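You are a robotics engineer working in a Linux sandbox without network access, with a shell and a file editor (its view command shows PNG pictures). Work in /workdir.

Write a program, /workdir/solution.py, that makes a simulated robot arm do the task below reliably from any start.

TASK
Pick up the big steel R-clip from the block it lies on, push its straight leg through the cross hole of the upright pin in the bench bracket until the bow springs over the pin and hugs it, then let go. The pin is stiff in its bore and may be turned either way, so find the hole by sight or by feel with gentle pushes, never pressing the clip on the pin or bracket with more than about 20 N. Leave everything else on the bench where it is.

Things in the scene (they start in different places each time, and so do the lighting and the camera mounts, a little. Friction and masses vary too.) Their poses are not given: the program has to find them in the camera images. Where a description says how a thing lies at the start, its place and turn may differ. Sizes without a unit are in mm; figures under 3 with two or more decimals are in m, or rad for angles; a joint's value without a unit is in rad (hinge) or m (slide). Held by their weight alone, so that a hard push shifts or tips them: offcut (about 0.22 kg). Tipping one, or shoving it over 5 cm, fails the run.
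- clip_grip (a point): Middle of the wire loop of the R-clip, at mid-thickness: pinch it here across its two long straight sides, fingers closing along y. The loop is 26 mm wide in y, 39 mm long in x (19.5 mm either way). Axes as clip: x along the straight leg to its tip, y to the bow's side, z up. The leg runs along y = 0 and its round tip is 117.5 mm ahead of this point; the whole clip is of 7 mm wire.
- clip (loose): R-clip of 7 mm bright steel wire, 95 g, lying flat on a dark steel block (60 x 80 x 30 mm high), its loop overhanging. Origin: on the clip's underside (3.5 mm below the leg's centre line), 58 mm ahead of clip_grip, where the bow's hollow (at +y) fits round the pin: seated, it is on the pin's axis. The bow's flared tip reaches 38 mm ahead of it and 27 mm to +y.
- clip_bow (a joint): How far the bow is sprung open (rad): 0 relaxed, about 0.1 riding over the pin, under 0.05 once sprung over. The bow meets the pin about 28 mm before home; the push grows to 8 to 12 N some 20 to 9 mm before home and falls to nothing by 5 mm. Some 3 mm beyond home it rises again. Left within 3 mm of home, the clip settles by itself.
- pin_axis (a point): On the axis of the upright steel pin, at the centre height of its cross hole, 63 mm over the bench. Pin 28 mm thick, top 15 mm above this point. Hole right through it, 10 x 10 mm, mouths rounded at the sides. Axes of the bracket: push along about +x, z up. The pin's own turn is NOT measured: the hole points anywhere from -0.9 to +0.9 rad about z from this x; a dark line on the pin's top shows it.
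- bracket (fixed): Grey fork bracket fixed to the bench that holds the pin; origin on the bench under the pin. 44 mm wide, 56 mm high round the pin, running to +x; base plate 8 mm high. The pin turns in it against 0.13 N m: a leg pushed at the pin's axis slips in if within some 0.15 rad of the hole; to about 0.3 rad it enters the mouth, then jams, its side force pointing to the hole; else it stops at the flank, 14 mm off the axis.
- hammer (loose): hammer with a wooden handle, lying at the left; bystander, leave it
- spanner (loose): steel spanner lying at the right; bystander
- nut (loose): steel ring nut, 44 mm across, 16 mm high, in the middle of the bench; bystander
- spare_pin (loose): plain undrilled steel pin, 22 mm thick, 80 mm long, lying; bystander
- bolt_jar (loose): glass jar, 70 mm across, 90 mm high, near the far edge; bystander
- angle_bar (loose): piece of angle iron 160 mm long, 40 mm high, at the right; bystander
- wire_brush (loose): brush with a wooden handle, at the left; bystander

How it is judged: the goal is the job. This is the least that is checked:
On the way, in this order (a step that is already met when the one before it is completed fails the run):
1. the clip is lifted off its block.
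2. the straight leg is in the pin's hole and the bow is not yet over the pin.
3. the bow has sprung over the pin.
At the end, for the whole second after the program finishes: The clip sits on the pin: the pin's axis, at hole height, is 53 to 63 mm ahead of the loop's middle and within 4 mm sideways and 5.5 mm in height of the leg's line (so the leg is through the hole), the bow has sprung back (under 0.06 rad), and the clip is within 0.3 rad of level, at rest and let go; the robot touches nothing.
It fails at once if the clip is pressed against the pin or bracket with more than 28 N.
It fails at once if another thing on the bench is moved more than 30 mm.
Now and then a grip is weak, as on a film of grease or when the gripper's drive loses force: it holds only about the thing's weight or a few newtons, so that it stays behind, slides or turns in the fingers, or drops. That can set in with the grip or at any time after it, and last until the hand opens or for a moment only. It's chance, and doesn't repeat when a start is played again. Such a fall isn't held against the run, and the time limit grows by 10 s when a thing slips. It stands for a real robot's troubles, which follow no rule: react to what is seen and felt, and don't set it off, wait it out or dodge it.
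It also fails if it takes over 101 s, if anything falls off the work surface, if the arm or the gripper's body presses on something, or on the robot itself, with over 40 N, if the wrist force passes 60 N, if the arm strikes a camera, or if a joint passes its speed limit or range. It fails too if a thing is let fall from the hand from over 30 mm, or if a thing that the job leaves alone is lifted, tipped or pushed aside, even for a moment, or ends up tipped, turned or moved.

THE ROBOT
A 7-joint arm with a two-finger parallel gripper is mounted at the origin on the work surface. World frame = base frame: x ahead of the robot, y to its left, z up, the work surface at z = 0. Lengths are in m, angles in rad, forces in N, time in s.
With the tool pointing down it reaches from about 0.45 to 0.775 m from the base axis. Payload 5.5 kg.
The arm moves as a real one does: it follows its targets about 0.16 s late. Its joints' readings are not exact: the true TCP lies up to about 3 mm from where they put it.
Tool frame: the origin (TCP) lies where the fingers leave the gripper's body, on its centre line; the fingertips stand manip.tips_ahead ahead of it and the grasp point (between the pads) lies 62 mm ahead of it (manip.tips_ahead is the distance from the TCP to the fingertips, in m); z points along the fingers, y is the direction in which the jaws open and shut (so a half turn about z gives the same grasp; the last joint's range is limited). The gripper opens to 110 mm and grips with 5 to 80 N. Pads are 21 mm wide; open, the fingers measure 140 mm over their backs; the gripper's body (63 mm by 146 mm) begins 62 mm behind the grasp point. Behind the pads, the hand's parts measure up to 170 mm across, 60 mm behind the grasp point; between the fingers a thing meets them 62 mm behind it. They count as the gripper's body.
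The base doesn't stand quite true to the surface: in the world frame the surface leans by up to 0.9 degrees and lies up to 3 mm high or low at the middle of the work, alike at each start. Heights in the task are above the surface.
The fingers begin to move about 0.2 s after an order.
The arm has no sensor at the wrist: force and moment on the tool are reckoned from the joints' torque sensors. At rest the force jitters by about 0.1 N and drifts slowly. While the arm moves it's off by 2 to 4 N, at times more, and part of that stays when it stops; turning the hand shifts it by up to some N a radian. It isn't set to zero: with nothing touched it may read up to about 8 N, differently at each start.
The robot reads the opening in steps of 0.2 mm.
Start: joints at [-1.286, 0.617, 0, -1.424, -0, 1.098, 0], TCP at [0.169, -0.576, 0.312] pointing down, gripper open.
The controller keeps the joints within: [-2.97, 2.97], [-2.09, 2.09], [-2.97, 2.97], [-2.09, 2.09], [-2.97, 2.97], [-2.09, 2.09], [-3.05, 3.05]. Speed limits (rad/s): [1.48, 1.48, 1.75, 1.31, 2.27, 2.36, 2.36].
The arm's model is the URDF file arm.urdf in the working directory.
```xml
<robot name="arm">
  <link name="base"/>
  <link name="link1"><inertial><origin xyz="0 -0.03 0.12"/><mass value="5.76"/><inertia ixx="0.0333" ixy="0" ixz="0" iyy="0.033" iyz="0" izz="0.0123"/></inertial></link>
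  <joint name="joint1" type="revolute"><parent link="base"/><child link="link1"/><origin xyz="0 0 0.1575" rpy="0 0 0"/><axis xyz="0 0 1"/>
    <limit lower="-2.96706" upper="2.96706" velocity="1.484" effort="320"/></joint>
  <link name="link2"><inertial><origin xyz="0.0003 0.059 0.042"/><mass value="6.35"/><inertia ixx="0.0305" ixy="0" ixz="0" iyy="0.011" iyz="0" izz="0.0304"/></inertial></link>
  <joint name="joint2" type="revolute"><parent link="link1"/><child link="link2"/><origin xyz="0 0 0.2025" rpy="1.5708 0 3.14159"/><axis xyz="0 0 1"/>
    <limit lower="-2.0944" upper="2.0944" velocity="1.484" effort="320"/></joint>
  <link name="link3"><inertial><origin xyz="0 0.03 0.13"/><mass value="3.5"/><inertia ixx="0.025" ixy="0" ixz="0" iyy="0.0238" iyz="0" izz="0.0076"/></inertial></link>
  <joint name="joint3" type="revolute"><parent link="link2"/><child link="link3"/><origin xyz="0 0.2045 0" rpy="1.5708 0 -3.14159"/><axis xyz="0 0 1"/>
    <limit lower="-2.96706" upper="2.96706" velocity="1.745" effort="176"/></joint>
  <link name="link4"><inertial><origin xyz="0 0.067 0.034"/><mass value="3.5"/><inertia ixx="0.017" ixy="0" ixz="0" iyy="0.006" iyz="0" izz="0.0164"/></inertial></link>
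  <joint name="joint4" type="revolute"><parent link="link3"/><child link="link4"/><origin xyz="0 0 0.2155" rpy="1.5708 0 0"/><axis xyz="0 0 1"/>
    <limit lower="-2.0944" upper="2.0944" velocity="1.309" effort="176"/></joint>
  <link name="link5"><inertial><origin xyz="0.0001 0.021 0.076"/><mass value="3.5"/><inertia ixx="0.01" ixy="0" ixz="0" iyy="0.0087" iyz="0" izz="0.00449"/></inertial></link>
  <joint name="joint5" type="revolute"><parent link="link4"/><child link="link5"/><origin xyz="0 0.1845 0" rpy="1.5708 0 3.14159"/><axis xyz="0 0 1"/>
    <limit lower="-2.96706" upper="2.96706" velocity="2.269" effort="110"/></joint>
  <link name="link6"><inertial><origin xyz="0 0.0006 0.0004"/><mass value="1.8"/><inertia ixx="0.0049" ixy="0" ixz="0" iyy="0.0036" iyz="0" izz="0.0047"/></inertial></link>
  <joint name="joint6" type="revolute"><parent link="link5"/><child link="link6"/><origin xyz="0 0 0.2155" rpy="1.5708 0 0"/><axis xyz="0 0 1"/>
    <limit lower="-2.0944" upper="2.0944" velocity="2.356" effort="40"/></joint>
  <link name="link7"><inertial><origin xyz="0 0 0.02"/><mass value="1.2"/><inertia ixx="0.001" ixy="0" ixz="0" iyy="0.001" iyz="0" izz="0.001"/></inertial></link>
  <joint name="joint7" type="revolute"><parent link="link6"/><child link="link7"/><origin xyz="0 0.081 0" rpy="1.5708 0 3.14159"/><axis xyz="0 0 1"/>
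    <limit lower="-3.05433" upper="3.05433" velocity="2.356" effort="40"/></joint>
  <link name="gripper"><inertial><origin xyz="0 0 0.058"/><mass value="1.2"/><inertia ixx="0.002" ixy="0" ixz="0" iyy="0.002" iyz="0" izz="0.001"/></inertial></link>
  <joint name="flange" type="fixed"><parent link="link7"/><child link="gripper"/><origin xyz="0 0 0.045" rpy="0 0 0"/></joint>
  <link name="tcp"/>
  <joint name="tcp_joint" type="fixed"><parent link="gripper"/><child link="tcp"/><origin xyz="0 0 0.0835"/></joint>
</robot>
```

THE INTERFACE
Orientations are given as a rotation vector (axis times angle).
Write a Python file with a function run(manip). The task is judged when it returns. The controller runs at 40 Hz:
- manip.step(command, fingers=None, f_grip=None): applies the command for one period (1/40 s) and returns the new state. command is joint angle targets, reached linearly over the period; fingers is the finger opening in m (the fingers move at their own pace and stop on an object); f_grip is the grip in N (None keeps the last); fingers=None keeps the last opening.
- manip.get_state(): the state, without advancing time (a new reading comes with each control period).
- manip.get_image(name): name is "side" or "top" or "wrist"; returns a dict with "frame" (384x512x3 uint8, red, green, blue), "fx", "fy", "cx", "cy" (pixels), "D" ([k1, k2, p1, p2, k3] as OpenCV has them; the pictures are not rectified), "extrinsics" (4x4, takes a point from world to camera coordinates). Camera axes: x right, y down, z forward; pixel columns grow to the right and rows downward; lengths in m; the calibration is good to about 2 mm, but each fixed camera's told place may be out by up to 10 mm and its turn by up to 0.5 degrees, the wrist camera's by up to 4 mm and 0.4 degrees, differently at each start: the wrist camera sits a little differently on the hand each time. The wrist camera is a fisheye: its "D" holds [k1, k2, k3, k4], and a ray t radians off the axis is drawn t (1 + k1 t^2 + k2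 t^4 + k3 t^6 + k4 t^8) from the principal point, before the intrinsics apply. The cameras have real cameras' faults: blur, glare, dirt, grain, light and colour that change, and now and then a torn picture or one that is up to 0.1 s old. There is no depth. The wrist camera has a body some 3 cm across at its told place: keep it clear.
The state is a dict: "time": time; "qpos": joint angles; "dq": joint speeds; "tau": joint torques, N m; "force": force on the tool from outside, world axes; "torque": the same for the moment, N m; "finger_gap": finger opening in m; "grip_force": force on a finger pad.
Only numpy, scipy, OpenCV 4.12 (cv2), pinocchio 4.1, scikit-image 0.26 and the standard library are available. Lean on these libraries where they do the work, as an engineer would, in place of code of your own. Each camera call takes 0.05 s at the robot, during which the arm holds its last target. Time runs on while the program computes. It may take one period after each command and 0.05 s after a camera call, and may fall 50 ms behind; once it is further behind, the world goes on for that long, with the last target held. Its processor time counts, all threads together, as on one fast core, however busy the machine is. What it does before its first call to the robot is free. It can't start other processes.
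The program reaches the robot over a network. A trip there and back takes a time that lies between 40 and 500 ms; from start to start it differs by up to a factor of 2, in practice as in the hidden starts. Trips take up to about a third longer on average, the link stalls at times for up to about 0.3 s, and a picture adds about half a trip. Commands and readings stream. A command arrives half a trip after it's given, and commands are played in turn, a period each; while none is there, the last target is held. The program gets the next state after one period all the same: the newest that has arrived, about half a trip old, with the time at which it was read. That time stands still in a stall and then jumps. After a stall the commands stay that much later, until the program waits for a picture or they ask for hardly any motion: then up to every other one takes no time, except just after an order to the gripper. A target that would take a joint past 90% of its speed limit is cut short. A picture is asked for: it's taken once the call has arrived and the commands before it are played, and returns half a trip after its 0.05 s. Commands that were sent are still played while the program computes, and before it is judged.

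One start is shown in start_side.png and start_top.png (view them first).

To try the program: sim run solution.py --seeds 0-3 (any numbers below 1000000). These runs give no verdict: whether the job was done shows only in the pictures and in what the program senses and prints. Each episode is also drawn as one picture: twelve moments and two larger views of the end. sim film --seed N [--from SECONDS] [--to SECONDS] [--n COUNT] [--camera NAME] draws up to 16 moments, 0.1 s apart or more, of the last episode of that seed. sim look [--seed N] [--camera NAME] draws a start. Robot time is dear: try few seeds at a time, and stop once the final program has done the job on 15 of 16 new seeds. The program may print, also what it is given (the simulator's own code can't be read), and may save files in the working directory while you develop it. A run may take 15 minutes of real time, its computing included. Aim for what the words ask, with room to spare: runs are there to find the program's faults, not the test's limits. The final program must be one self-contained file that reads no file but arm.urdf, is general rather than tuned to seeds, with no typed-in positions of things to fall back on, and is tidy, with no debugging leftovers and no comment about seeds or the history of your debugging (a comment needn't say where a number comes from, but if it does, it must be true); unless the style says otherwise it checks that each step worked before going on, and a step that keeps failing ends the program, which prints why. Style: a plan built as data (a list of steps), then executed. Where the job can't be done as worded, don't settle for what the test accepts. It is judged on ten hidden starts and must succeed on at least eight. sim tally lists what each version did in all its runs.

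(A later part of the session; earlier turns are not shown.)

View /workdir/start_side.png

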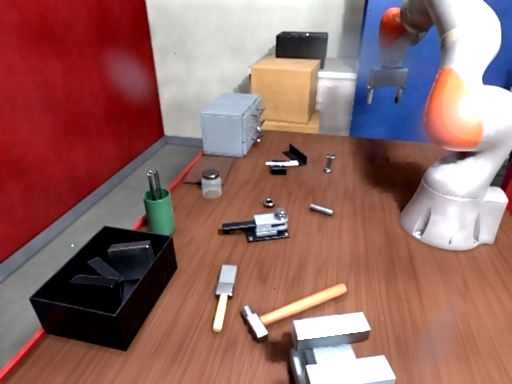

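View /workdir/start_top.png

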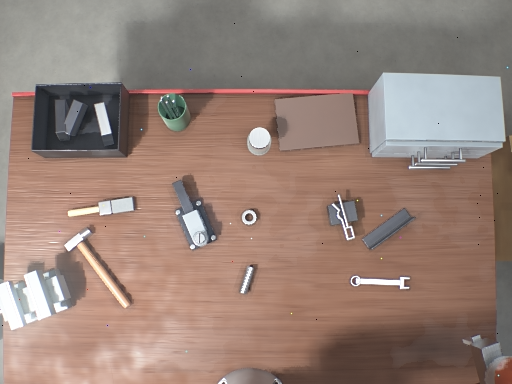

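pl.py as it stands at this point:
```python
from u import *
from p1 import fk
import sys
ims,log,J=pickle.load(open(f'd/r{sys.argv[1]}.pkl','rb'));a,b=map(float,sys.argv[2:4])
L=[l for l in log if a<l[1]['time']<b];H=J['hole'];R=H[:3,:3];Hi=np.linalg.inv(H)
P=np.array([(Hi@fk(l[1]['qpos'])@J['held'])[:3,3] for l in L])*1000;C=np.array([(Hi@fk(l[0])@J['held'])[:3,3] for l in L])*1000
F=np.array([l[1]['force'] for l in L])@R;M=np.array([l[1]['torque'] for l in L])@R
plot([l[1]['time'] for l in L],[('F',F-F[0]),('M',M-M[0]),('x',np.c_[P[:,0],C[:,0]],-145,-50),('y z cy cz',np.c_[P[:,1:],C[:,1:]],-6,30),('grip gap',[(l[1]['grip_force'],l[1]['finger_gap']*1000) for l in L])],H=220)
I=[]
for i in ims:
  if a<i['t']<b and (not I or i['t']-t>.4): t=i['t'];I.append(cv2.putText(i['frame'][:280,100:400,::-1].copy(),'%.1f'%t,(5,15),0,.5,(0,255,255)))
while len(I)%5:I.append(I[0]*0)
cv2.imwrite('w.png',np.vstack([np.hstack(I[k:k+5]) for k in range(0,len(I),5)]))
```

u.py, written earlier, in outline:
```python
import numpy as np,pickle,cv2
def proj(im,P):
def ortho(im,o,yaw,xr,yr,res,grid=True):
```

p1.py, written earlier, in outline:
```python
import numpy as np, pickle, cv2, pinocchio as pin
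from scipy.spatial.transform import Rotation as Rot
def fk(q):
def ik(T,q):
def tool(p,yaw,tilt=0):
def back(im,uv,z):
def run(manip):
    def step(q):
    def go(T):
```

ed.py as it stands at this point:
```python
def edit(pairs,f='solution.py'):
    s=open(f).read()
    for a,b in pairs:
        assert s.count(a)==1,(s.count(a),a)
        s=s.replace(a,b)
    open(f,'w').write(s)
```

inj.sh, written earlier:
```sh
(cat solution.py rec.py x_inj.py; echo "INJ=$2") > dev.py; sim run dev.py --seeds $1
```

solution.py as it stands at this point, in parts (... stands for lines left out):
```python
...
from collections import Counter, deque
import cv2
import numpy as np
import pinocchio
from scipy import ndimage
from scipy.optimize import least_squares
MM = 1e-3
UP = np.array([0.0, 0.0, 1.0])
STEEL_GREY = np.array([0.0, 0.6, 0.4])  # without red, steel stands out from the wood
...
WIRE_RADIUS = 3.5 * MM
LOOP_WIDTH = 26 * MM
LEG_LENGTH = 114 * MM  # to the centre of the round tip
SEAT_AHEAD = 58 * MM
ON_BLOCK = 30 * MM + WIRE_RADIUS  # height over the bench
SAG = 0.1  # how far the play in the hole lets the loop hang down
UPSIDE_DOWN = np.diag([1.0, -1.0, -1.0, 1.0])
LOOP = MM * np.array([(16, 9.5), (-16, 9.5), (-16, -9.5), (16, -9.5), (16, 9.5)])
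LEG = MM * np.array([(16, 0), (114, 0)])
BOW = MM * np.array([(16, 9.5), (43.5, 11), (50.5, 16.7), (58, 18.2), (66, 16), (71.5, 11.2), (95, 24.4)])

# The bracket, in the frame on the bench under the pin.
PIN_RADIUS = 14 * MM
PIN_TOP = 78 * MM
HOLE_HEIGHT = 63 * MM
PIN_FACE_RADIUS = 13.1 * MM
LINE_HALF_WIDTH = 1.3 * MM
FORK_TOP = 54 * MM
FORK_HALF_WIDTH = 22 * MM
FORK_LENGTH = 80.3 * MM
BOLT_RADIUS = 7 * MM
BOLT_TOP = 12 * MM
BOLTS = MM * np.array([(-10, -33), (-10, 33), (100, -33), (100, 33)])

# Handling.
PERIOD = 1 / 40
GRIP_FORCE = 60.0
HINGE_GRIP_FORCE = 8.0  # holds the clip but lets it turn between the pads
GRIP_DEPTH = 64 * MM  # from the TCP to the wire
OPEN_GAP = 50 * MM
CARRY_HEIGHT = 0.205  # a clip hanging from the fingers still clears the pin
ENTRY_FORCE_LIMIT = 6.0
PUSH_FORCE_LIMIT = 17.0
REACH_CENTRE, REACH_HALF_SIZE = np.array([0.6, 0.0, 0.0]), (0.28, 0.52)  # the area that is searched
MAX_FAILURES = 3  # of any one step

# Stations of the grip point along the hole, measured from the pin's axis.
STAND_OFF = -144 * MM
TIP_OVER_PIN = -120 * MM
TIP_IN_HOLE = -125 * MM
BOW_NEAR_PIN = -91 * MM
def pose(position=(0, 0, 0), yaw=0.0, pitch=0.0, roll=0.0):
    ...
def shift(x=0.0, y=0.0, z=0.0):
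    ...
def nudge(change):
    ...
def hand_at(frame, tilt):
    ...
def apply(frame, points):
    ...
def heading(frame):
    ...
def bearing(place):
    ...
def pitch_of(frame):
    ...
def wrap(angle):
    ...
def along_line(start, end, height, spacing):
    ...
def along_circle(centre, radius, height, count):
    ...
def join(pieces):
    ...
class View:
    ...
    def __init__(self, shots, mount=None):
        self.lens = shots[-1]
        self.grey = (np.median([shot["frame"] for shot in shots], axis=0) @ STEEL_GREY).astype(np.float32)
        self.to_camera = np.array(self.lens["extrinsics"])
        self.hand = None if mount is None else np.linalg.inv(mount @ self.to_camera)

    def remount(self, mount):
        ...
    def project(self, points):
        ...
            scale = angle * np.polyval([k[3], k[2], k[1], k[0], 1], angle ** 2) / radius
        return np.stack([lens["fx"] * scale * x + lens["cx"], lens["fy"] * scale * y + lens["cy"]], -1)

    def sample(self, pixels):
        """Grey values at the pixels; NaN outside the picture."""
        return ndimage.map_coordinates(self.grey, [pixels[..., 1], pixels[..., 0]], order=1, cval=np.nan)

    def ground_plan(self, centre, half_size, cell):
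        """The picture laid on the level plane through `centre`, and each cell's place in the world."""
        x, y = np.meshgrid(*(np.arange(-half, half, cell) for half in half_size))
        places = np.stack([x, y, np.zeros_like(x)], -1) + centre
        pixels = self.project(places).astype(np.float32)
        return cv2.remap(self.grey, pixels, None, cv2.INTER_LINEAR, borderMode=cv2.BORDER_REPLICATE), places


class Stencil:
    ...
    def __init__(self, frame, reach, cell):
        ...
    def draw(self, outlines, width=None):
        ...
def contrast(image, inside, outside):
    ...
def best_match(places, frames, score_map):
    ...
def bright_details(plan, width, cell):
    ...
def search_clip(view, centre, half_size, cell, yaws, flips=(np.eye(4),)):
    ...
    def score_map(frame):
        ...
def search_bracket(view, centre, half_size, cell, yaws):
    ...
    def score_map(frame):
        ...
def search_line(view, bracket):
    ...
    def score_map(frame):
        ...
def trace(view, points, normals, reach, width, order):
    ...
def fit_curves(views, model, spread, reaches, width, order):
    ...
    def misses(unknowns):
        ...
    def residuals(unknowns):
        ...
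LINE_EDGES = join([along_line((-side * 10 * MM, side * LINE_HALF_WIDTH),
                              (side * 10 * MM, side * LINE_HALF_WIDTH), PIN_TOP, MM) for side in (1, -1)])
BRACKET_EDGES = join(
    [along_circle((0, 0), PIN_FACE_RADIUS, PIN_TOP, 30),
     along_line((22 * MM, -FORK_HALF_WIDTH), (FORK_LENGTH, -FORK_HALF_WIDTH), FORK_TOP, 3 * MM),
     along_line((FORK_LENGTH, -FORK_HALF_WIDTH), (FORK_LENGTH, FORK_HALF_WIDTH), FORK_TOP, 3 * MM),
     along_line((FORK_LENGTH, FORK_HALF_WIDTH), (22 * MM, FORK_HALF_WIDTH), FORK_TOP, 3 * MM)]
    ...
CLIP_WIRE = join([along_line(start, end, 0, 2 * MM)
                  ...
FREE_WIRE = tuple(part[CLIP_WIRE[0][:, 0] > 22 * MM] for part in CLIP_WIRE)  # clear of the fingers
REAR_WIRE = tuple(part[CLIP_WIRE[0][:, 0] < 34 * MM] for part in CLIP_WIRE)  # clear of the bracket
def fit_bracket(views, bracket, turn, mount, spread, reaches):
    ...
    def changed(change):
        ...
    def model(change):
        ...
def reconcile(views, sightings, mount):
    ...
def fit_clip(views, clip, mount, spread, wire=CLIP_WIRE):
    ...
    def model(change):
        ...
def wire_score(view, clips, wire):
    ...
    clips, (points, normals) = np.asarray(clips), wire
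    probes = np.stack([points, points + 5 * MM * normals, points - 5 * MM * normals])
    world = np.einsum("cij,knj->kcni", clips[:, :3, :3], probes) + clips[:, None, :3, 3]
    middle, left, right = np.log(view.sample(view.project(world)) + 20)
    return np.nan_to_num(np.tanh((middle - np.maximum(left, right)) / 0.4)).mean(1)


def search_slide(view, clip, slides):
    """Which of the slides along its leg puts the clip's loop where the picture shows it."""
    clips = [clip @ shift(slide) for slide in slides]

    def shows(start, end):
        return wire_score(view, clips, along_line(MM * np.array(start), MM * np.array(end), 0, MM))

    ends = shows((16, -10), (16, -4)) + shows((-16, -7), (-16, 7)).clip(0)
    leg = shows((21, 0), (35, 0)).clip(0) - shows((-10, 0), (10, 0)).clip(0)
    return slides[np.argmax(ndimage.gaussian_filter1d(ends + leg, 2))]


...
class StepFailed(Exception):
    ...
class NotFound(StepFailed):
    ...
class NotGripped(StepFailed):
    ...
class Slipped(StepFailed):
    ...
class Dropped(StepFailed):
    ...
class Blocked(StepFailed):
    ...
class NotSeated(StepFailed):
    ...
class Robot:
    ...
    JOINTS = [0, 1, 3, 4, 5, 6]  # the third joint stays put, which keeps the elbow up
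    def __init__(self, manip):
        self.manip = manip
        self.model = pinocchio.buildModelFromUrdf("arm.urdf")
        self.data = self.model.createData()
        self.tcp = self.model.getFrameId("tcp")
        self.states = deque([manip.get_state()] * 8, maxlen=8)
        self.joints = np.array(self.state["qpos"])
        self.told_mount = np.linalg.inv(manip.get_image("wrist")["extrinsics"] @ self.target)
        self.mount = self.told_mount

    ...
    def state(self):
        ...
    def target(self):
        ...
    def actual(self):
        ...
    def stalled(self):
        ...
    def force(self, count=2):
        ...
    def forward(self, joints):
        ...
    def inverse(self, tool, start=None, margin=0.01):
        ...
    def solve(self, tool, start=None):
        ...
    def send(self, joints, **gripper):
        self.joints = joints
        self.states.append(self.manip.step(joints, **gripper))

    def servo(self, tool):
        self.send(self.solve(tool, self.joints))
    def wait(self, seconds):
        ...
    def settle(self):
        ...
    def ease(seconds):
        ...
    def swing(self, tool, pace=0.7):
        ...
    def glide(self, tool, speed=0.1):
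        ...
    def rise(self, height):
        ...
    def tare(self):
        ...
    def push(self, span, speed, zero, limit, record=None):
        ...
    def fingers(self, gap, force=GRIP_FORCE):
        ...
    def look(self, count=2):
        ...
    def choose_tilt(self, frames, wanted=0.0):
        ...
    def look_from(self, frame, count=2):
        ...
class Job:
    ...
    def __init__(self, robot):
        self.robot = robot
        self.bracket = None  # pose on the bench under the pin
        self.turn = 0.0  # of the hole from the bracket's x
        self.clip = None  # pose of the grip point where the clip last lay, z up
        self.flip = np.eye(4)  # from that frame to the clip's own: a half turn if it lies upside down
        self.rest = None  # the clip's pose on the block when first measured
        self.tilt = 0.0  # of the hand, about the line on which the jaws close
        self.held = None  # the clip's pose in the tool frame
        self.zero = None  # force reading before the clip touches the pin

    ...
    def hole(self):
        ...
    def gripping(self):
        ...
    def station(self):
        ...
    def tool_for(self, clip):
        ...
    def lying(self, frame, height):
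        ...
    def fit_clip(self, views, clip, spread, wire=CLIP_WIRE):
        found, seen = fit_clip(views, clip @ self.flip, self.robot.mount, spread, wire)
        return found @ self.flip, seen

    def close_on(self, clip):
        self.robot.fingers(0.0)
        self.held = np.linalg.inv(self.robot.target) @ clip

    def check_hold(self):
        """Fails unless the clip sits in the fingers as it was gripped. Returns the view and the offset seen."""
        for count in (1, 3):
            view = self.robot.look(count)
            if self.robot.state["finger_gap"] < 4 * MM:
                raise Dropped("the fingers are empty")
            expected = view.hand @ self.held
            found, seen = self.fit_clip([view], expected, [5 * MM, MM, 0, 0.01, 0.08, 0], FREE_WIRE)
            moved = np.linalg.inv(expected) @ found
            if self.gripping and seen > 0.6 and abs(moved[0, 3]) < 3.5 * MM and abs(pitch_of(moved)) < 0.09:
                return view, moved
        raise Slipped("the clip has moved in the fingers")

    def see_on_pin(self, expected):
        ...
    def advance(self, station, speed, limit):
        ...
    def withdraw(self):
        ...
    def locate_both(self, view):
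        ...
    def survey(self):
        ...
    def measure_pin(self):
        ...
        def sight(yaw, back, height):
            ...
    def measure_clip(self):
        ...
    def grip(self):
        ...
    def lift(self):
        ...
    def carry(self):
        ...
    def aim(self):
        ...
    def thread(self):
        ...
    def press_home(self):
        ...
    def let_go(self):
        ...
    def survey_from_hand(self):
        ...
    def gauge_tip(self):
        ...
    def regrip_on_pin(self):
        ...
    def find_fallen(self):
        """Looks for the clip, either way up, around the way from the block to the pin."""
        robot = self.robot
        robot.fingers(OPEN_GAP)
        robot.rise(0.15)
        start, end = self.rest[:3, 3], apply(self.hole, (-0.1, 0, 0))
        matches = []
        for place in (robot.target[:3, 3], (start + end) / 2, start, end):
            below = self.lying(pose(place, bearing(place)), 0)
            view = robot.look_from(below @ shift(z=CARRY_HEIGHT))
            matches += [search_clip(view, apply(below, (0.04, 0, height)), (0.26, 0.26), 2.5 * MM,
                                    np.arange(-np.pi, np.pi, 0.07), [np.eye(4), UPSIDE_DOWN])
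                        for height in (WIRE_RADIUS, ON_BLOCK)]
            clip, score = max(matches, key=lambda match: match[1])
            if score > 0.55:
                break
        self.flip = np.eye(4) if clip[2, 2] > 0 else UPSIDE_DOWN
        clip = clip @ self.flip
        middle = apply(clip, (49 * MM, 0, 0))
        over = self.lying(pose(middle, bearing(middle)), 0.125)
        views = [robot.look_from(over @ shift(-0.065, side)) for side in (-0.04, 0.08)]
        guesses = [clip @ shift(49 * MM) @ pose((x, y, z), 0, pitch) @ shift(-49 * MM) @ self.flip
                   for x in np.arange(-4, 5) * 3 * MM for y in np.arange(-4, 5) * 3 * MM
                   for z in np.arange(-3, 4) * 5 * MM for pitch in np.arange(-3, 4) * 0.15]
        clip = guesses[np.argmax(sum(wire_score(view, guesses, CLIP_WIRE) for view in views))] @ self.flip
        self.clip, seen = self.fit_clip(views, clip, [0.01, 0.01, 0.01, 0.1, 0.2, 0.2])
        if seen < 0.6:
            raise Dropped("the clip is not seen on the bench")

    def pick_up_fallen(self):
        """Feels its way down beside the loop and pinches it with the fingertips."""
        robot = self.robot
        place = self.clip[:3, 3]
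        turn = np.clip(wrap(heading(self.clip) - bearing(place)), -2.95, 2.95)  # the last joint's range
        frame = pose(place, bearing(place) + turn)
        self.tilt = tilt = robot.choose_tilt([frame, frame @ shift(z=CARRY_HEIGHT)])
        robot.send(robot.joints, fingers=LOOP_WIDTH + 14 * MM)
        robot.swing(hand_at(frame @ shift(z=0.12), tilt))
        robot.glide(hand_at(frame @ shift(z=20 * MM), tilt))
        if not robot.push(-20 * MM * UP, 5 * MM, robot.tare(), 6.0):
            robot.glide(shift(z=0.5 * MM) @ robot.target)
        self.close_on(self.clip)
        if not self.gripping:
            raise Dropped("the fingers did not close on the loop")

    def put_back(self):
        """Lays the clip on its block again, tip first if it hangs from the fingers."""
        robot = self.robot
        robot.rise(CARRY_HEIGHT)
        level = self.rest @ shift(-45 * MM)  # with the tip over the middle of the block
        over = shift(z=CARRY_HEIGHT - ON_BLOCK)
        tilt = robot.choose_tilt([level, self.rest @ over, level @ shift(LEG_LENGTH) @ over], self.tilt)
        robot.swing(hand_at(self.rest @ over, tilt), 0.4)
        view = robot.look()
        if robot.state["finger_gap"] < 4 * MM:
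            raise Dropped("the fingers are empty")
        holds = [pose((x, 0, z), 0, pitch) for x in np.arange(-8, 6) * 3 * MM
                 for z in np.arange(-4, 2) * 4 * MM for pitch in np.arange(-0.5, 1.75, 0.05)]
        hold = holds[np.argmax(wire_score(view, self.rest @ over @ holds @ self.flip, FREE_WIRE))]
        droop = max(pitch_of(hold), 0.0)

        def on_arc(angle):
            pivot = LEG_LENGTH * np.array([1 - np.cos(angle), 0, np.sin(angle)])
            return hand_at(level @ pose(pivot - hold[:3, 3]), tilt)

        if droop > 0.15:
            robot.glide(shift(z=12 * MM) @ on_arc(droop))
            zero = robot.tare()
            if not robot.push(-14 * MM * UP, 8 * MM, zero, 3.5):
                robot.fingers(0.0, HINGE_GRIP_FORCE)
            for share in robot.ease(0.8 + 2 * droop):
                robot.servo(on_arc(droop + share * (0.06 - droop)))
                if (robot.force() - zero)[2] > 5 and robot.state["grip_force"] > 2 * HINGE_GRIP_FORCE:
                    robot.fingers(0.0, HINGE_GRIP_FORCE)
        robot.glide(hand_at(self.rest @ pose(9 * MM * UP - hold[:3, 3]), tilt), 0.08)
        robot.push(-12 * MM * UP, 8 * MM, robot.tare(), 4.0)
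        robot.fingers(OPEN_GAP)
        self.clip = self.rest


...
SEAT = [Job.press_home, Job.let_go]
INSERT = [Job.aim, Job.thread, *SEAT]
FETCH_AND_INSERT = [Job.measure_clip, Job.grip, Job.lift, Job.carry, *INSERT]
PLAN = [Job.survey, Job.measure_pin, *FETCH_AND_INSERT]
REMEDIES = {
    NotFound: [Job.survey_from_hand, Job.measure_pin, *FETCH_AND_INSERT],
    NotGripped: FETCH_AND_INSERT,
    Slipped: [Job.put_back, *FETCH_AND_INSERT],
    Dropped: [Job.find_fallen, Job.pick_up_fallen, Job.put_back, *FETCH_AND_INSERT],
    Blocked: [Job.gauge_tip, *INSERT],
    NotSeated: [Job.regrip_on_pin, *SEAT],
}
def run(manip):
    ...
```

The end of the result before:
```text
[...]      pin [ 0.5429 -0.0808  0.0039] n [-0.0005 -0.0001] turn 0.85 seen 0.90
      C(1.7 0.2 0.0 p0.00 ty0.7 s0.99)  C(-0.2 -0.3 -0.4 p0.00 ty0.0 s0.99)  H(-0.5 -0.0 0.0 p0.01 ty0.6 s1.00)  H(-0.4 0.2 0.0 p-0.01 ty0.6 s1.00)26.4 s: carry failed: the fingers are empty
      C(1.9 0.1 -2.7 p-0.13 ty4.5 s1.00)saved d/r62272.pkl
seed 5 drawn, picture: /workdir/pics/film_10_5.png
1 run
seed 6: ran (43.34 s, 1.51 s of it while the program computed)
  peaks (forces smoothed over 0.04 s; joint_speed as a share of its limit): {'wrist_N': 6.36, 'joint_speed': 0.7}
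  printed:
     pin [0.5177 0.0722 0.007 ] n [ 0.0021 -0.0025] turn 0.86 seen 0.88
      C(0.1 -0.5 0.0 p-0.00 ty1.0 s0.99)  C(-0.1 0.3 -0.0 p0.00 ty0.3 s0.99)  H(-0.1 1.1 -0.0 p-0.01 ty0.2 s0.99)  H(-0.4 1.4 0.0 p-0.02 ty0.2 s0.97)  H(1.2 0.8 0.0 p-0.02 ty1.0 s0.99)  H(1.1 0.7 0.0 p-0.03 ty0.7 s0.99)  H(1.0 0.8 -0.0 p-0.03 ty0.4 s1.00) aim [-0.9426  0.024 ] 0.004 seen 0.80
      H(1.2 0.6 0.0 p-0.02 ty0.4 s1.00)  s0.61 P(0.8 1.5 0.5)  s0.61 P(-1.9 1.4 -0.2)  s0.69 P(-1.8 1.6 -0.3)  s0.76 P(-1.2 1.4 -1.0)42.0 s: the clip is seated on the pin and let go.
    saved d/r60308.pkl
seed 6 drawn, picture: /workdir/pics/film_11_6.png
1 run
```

```bash
cd /workdir; python pl.py 62272 20 41; sim film --seed 5 --from 22.5 --to 40 --n 16 --camera side; python - <<'E'
from u import *
import p1
ims,log,J=pickle.load(open('d/r62272.pkl','rb'));print(J['clip'],J['flip'],J['tilt'])
for l in log[-160::8]+log[-4:]: print(l[1]['time'],(p1.fk(l[1]['qpos'])@[0,0,.074,1])[:3],(p1.fk(l[0])@[0,0,.074,1])[2].round(4),l[1]['force'],l[1]['finger_gap'],l[1]['grip_force'])
E
```

View /workdir/w.png

View /workdir/pics/film_10_5.png

```text
picture: /workdir/pics/part_0_5.png
[[ 0.9285  0.3712 -0.0101  0.4924]
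 [-0.3709  0.9283  0.0249  0.2137]
 [ 0.0186 -0.0193  0.9996  0.003 ]
 [ 0.      0.      0.      1.    ]] [[ 1.  0.  0.  0.]
 [ 0. -1.  0.  0.]
 [ 0.  0. -1.  0.]
 [ 0.  0.  0.  1.]] 0.0
34.075 [0.4738 0.0863 0.193 ] 0.1492 [-1.2778 -5.286   1.1827] 0.050094 0.0
34.275 [0.4783 0.0952 0.1797] 0.1209 [-2.2197 -7.896   2.1872] 0.050094 0.0
34.475 [0.4867 0.1175 0.1458] 0.1189 [-0.9166 -7.2651 -1.2917] 0.050094 0.0
34.675 [0.4902 0.1321 0.1229] 0.1189 [-2.322  -5.8431 -1.8333] 0.050094 0.0
34.8667 [0.4908 0.1343 0.1193] 0.1189 [-1.9175 -6.8189  0.235 ] 0.050094 0.0
35.5583 [0.4909 0.1346 0.1189] 0.1189 [-1.8724 -6.8042  0.3803] 0.050094 0.0
35.75 [0.4908 0.135  0.1189] 0.1189 [-1.6991 -7.4444  0.1378] 0.050094 0.0
35.95 [0.4859 0.1542 0.1189] 0.1189 [-0.5071 -8.9316 -0.1288] 0.050094 0.0
36.1583 [0.469  0.2053 0.1189] 0.1189 [ 0.2288 -6.0725 -1.5894] 0.050094 0.0
36.3583 [0.4535 0.2407 0.1189] 0.1189 [-2.1633 -5.6832  0.5871] 0.050094 0.0
36.55 [0.4505 0.2468 0.1189] 0.1189 [-0.228  -8.3232 -0.8655] 0.050094 0.0
38.175 [0.4502 0.2475 0.1189] 0.1189 [-0.2324 -8.4734 -1.052 ] 0.050094 0.0
38.375 [0.4502 0.2474 0.1189] 0.1182 [-0.2777 -8.5095 -0.9885] 0.050094 0.0
38.5667 [0.4526 0.2458 0.1186] 0.1155 [-3.1041 -7.3973 -0.9689] 0.041976 0.0
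38.775 [0.4678 0.2344 0.1166] 0.1133 [-1.7817 -5.2363 -0.7532] 0.039996 0.0
38.975 [0.4854 0.2198 0.1141] 0.1128 [-2.4309 -3.4999 -1.0101] 0.039996 0.0
39.175 [0.4917 0.2143 0.113 ] 0.1047 [-1.4704 -4.4863  0.4803] 0.039996 0.0
39.375 [0.4924 0.2138 0.1085] 0.082 [-2.3498 -4.2323  1.8574] 0.039996 0.0
39.575 [0.4925 0.2138 0.0914] 0.0514 [-1.5364 -4.3191  2.2993] 0.039996 0.0
39.775 [0.4926 0.2138 0.0636] 0.0257 [-1.565  -3.0802  0.5334] 0.039996 0.0
39.875 [0.4925 0.2138 0.0488] 0.0179 [-1.2867 -4.1556  0.749 ] 0.039996 0.0
39.9 [0.4925 0.2138 0.0453] 0.0166 [-1.6789 -5.2103 -0.0387] 0.039996 0.0
39.925 [0.4925 0.2138 0.0419] 0.0155 [-1.711  -5.3955  0.4519] 0.039996 0.0
39.95 [0.4925 0.2138 0.0387] 0.0146 [-1.486  -4.394   0.6142] 0.039996 0.0
```

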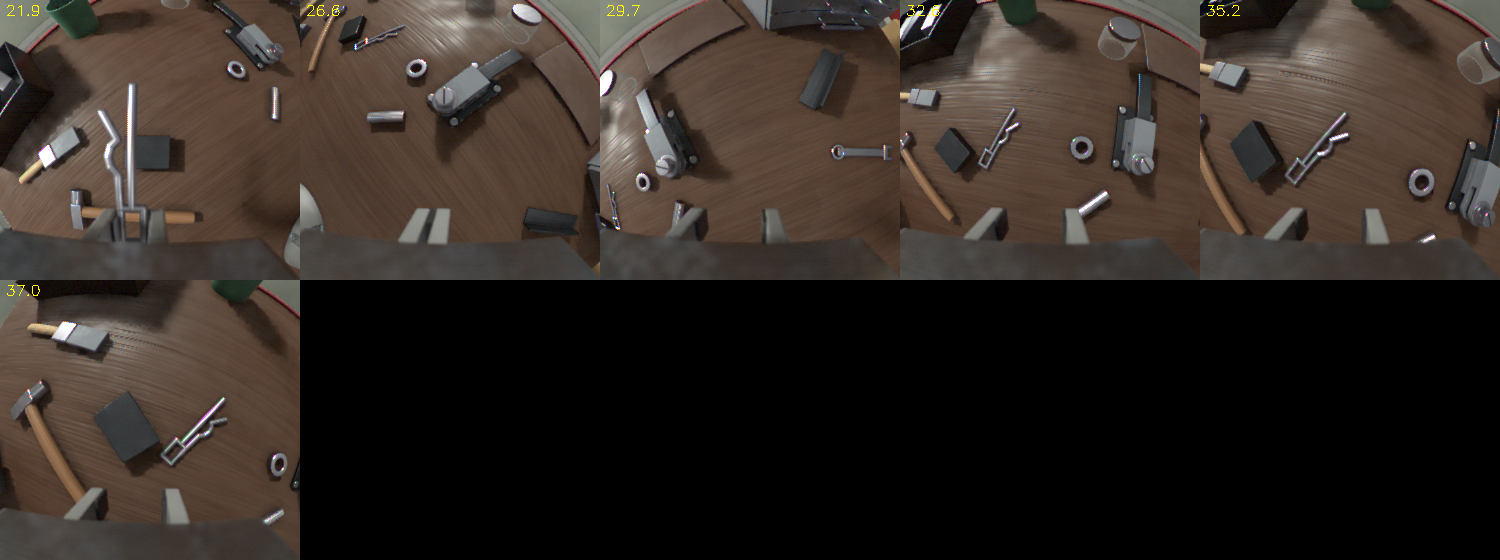

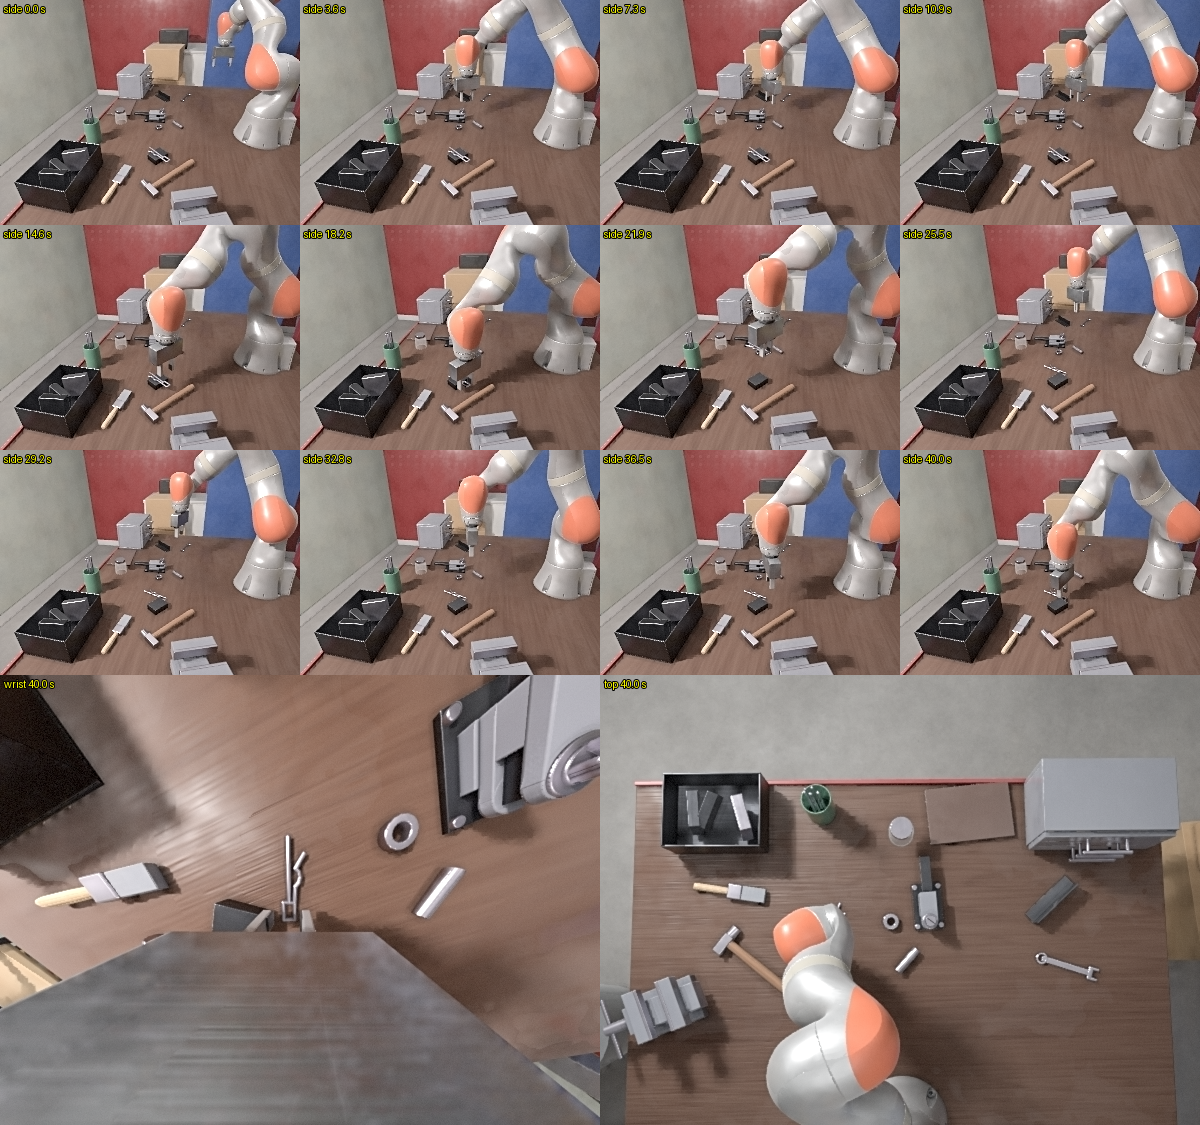

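```bash
cd /workdir; python - <<'E'
from ed import edit
s=open('solution.py').read()
a=s.index("    def pick_up_fallen");b=s.index("        if droop > 0.15:")
s=s[:a]+'''    def pick_up_fallen(self):
        """Feels its way down on either side of the clip and pinches it with the fingertips."""
        robot = self.robot
        robot.send(robot.joints, fingers=NARROW_GAP)
        for pinch in self.pinches[:3]:
            place = apply(self.clip, pinch)
            turn = np.clip(wrap(heading(self.clip) - bearing(place)), -2.95, 2.95)  # the last joint's range
            frame = pose(place, bearing(place) + turn)
            x, y, _ = apply(np.linalg.inv(self.bracket), place)
            near_bracket = -0.07 < x < 0.24 and abs(y) < 0.08
            clear = (PIN_TOP if near_bracket else CLUTTER_HEIGHT) + 15 * MM
            self.tilt = robot.choose_tilt([frame, frame @ shift(z=CARRY_HEIGHT)])
            robot.rise(0.11)
            robot.swing(hand_at(frame @ shift(z=0.11), self.tilt))
            robot.glide(hand_at(frame @ shift(z=clear), self.tilt))
            if not robot.push(-clear * UP, 8 * MM, robot.tare(), 6.0):
                robot.glide(shift(z=0.5 * MM) @ robot.target)
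            if apply(robot.target, robot.manip.tips_ahead * UP)[2] < place[2] + 7 * MM:
                self.pinch = pinch
                if robot.fingers(0.0, GRIP_FORCE / 2) > EMPTY_GAP:
                    return
                break
        raise Dropped("the fingers found no hold on the fallen clip")

    def put_back(self):
        """Lays the clip on its block again, tip first if it hangs from the fingers."""
        robot = self.robot
        robot.rise(CARRY_HEIGHT)
        foothold = self.rest @ shift(68 * MM)  # for the tip, on the block's top
        over = shift(z=CARRY_HEIGHT - ON_BLOCK)
        tilt = robot.choose_tilt([foothold @ shift(-0.13), foothold @ over, self.rest @ over], self.tilt)
        robot.swing(hand_at(self.rest @ over, tilt), 0.45)
        view = robot.look()
        self.check_not_empty()
        holds = [pose(pitch=pitch) @ pose((x, 0, z) - self.pinch) for x in np.arange(-7, 9) * 3 * MM
                 for z in np.arange(-3, 4) * 4 * MM for pitch in np.arange(-0.5, 1.75, 0.05)]
        hold = holds[np.argmax(wire_score(view, self.rest @ over @ holds @ self.flip, CLIP_WIRE))]
        clip, _ = self.fit_clip([view], self.rest @ over @ hold, [3 * MM, MM, 2 * MM, 0.02, 0.05, 0], FREE_WIRE)
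        hold = np.linalg.inv(self.rest @ over) @ clip
        droop, tip = pitch_of(hold), apply(hold, (LEG_LENGTH, 0, 0))

        def on_arc(angle):
            """The tool pose at which the clip, with its tip on the foothold, droops by this angle."""
            return hand_at(foothold @ pose(-apply(pose(pitch=angle - droop), tip)), tilt)

'''+s[b:]
open('solution.py','w').write(s)
edit([
("pose(9 * MM * UP - hold[:3, 3])","pose(9 * MM * UP + np.linalg.inv(hold)[:3, 3])"),
('''        robot.glide(hand_at(self.rest @ pose(9''','''        self.check_not_empty()
        robot.glide(hand_at(self.rest @ pose(9'''),
("robot.push(-12 * MM * UP, 8 * MM","robot.push(-14 * MM * UP, 8 * MM"),
('''            if self.robot.state["finger_gap"] < 4 * MM:
                raise Dropped("the fingers are empty")
''','''            self.check_not_empty()
'''),
('''    def check_hold(self):''','''    def check_not_empty(self):
        if self.robot.state["finger_gap"] < EMPTY_GAP:
            raise Dropped("the fingers are empty")

    def check_hold(self):'''),
('''        self.held = np.linalg.inv(self.robot.target) @ clip
''','''        self.held, self.pinch = np.linalg.inv(self.robot.target) @ clip, np.zeros(3)
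'''),
('''        self.zero = None''','''        self.pinch = None  # the point of the clip that is between the pads
        self.pinches = []  # where a fallen clip may be pinched, best first
        self.zero = None'''),
("OPEN_GAP = 50 * MM\n","OPEN_GAP = 50 * MM\nNARROW_GAP = 38 * MM\nEMPTY_GAP = 4 * MM\nCLUTTER_HEIGHT = 35 * MM  # from a wire on the bench to the top of the low things around it\n"),
("\n# The bracket, in","PINCHES = MM * np.array([(0, 0, 0), (8, 0, 0), (-8, 0, 0), (33, 5, 0), (58, 9, 0)])  # in order of preference\n\n# The bracket, in"),
('''        self.grey = (np.median([shot["frame"] for shot in shots], axis=0) @ STEEL_GREY).astype(np.float32)
''','''        self.colour = np.median([shot["frame"] for shot in shots], axis=0).astype(np.float32)
        self.grey = (self.colour @ STEEL_GREY).astype(np.float32)
'''),
('''    def ground_plan(''','''    def redness(self, points):
        """How red the picture is at a grid of points: high on wood, low on steel."""
        pixels = self.project(points).astype(np.float32)
        red, _, blue = cv2.split(cv2.remap(cv2.blur(self.colour, (3, 3)), pixels, None, cv2.INTER_LINEAR))
        return (red - blue) / (red + blue + 10)

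    def ground_plan('''),
('''def search_slide(''','''def crowding(views, frame):
    """The share of the bench under the open fingers, around a frame, that no view shows as bare wood."""
    def grid(xs, ys):
        return apply(frame, np.stack(np.meshgrid(xs, ys, [0.0]), -1)[:, :, 0])

    side = NARROW_GAP / 2 + np.arange(0, 20, 2) * MM
    under = grid(np.arange(-14, 15, 2) * MM, np.r_[-side, side])
    around = grid(*[np.arange(-0.12, 0.12, 0.01)] * 2)
    return np.mean(np.all([view.redness(under) < np.median(view.redness(around)) - 0.08 for view in views], 0))


def search_slide('''),
('''            raise Dropped("the clip is not seen on the bench")
''','''            raise Dropped("the clip is not seen on the bench")
        self.pinches = sorted(apply(self.flip, PINCHES),
                              key=lambda pinch: max(0.02, crowding(views, self.clip @ pose(pinch))))
'''),
("for place in (robot.target[:3, 3], (start + end) / 2, start, end):","for place in (robot.forward(robot.last_holding)[:3, 3], (start + end) / 2, start, end):"),
('''        self.states.append(self.manip.step(joints, **gripper))
''','''        self.states.append(self.manip.step(joints, **gripper))
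        if self.state["grip_force"] > 0.5 and self.state["finger_gap"] > EMPTY_GAP:
            self.last_holding = self.state["qpos"]
'''),
('''        self.told_mount =''','''        self.last_holding = self.joints  # where the fingers last had something between them
        self.told_mount ='''),
])
E
sh inj.sh 5 "('carry',1.0,.5,dict(fingers=.032))"; sh inj.sh 7 "('carry',.1,99,dict(fingers=.0256,f_grip=5.))"
```

```text
seed 5: stopped at 111.01 s: out of time (111.01 s, 6.7 s of it while the program computed)
  peaks (forces smoothed over 0.04 s; joint_speed as a share of its limit): {'wrist_N': 47.76, 'joint_speed': 0.69}
  printed:
     pin [ 0.543  -0.0808  0.0039] n [-0.0005 -0.0001] turn 0.85 seen 0.90
      C(1.6 0.2 0.0 p0.00 ty0.7 s0.99)  C(-0.2 -0.3 -0.4 p0.00 ty0.0 s0.99)  H(-0.5 0.0 0.0 p0.01 ty0.6 s1.00)  H(-1.0 1.0 0.0 p0.20 ty1.6 s1.00)  H(-1.0 1.0 0.0 p0.20 ty1.6 s0.99)21.8 s: lift failed: the clip has moved in the fingers
      H(0.4 0.2 -2.1 p0.05 ty3.1 s1.00)  C(1.4 -0.4 0.0 p0.00 ty1.2 s0.99)  C(-0.3 -0.3 -0.3 p-0.00 ty0.0 s0.99)  H(-0.5 -0.1 0.0 p0.01 ty0.6 s1.00)  H(-0.4 0.2 0.0 p-0.01 ty0.6 s1.00)48.3 s: carry failed: the fingers are empty
      C(-1.5 1.4 -0.6 p0.01 ty0.7 s1.00)70.5 s: pick_up_fallen failed: the fingers found no hold on the fallen clip
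      C(-0.4 0.6 -0.5 p0.02 ty-0.1 s1.00)92.4 s: pick_up_fallen failed: the fingers found no hold on the fallen clip
      C(-0.5 0.6 -0.5 p0.01 ty-0.2 s1.00)saved d/r62272.pkl
seed 5 drawn, picture: /workdir/pics/film_12_5.png
1 run
seed 7: ran (45.21 s, 1.12 s of it while the program computed)
  peaks (forces smoothed over 0.04 s; joint_speed as a share of its limit): {'wrist_N': 6.13, 'joint_speed': 0.69}
  printed:
     pin [ 0.5408 -0.2239  0.0059] n [-0.0008  0.0034] turn -0.10 seen 0.93
      C(1.0 -0.0 -0.0 p-0.00 ty0.6 s0.99)  C(-0.1 -0.0 0.1 p0.00 ty0.2 s0.99)  H(0.0 1.0 0.0 p0.00 ty0.6 s1.00)  H(-0.1 1.4 -0.0 p-0.00 ty0.7 s1.00)  H(-0.5 1.5 0.0 p0.04 ty2.2 s1.00)  H(-0.5 1.5 0.0 p0.04 ty2.0 s0.99)  H(-0.6 1.5 0.0 p0.03 ty1.8 s1.00) aim [-0.57    0.1205] 0.010 seen 0.89
      H(-0.5 0.6 0.0 p0.01 ty1.0 s1.00)  s0.86 P(0.5 1.2 0.8)  s0.86 P(0.8 1.2 0.9)  s0.94 P(0.5 1.1 0.4)  s0.83 P(-0.0 1.6 -1.5)43.8 s: the clip is seated on the pin and let go.
    saved d/r58260.pkl
seed 7 drawn, picture: /workdir/pics/film_13_7.png
1 run
```

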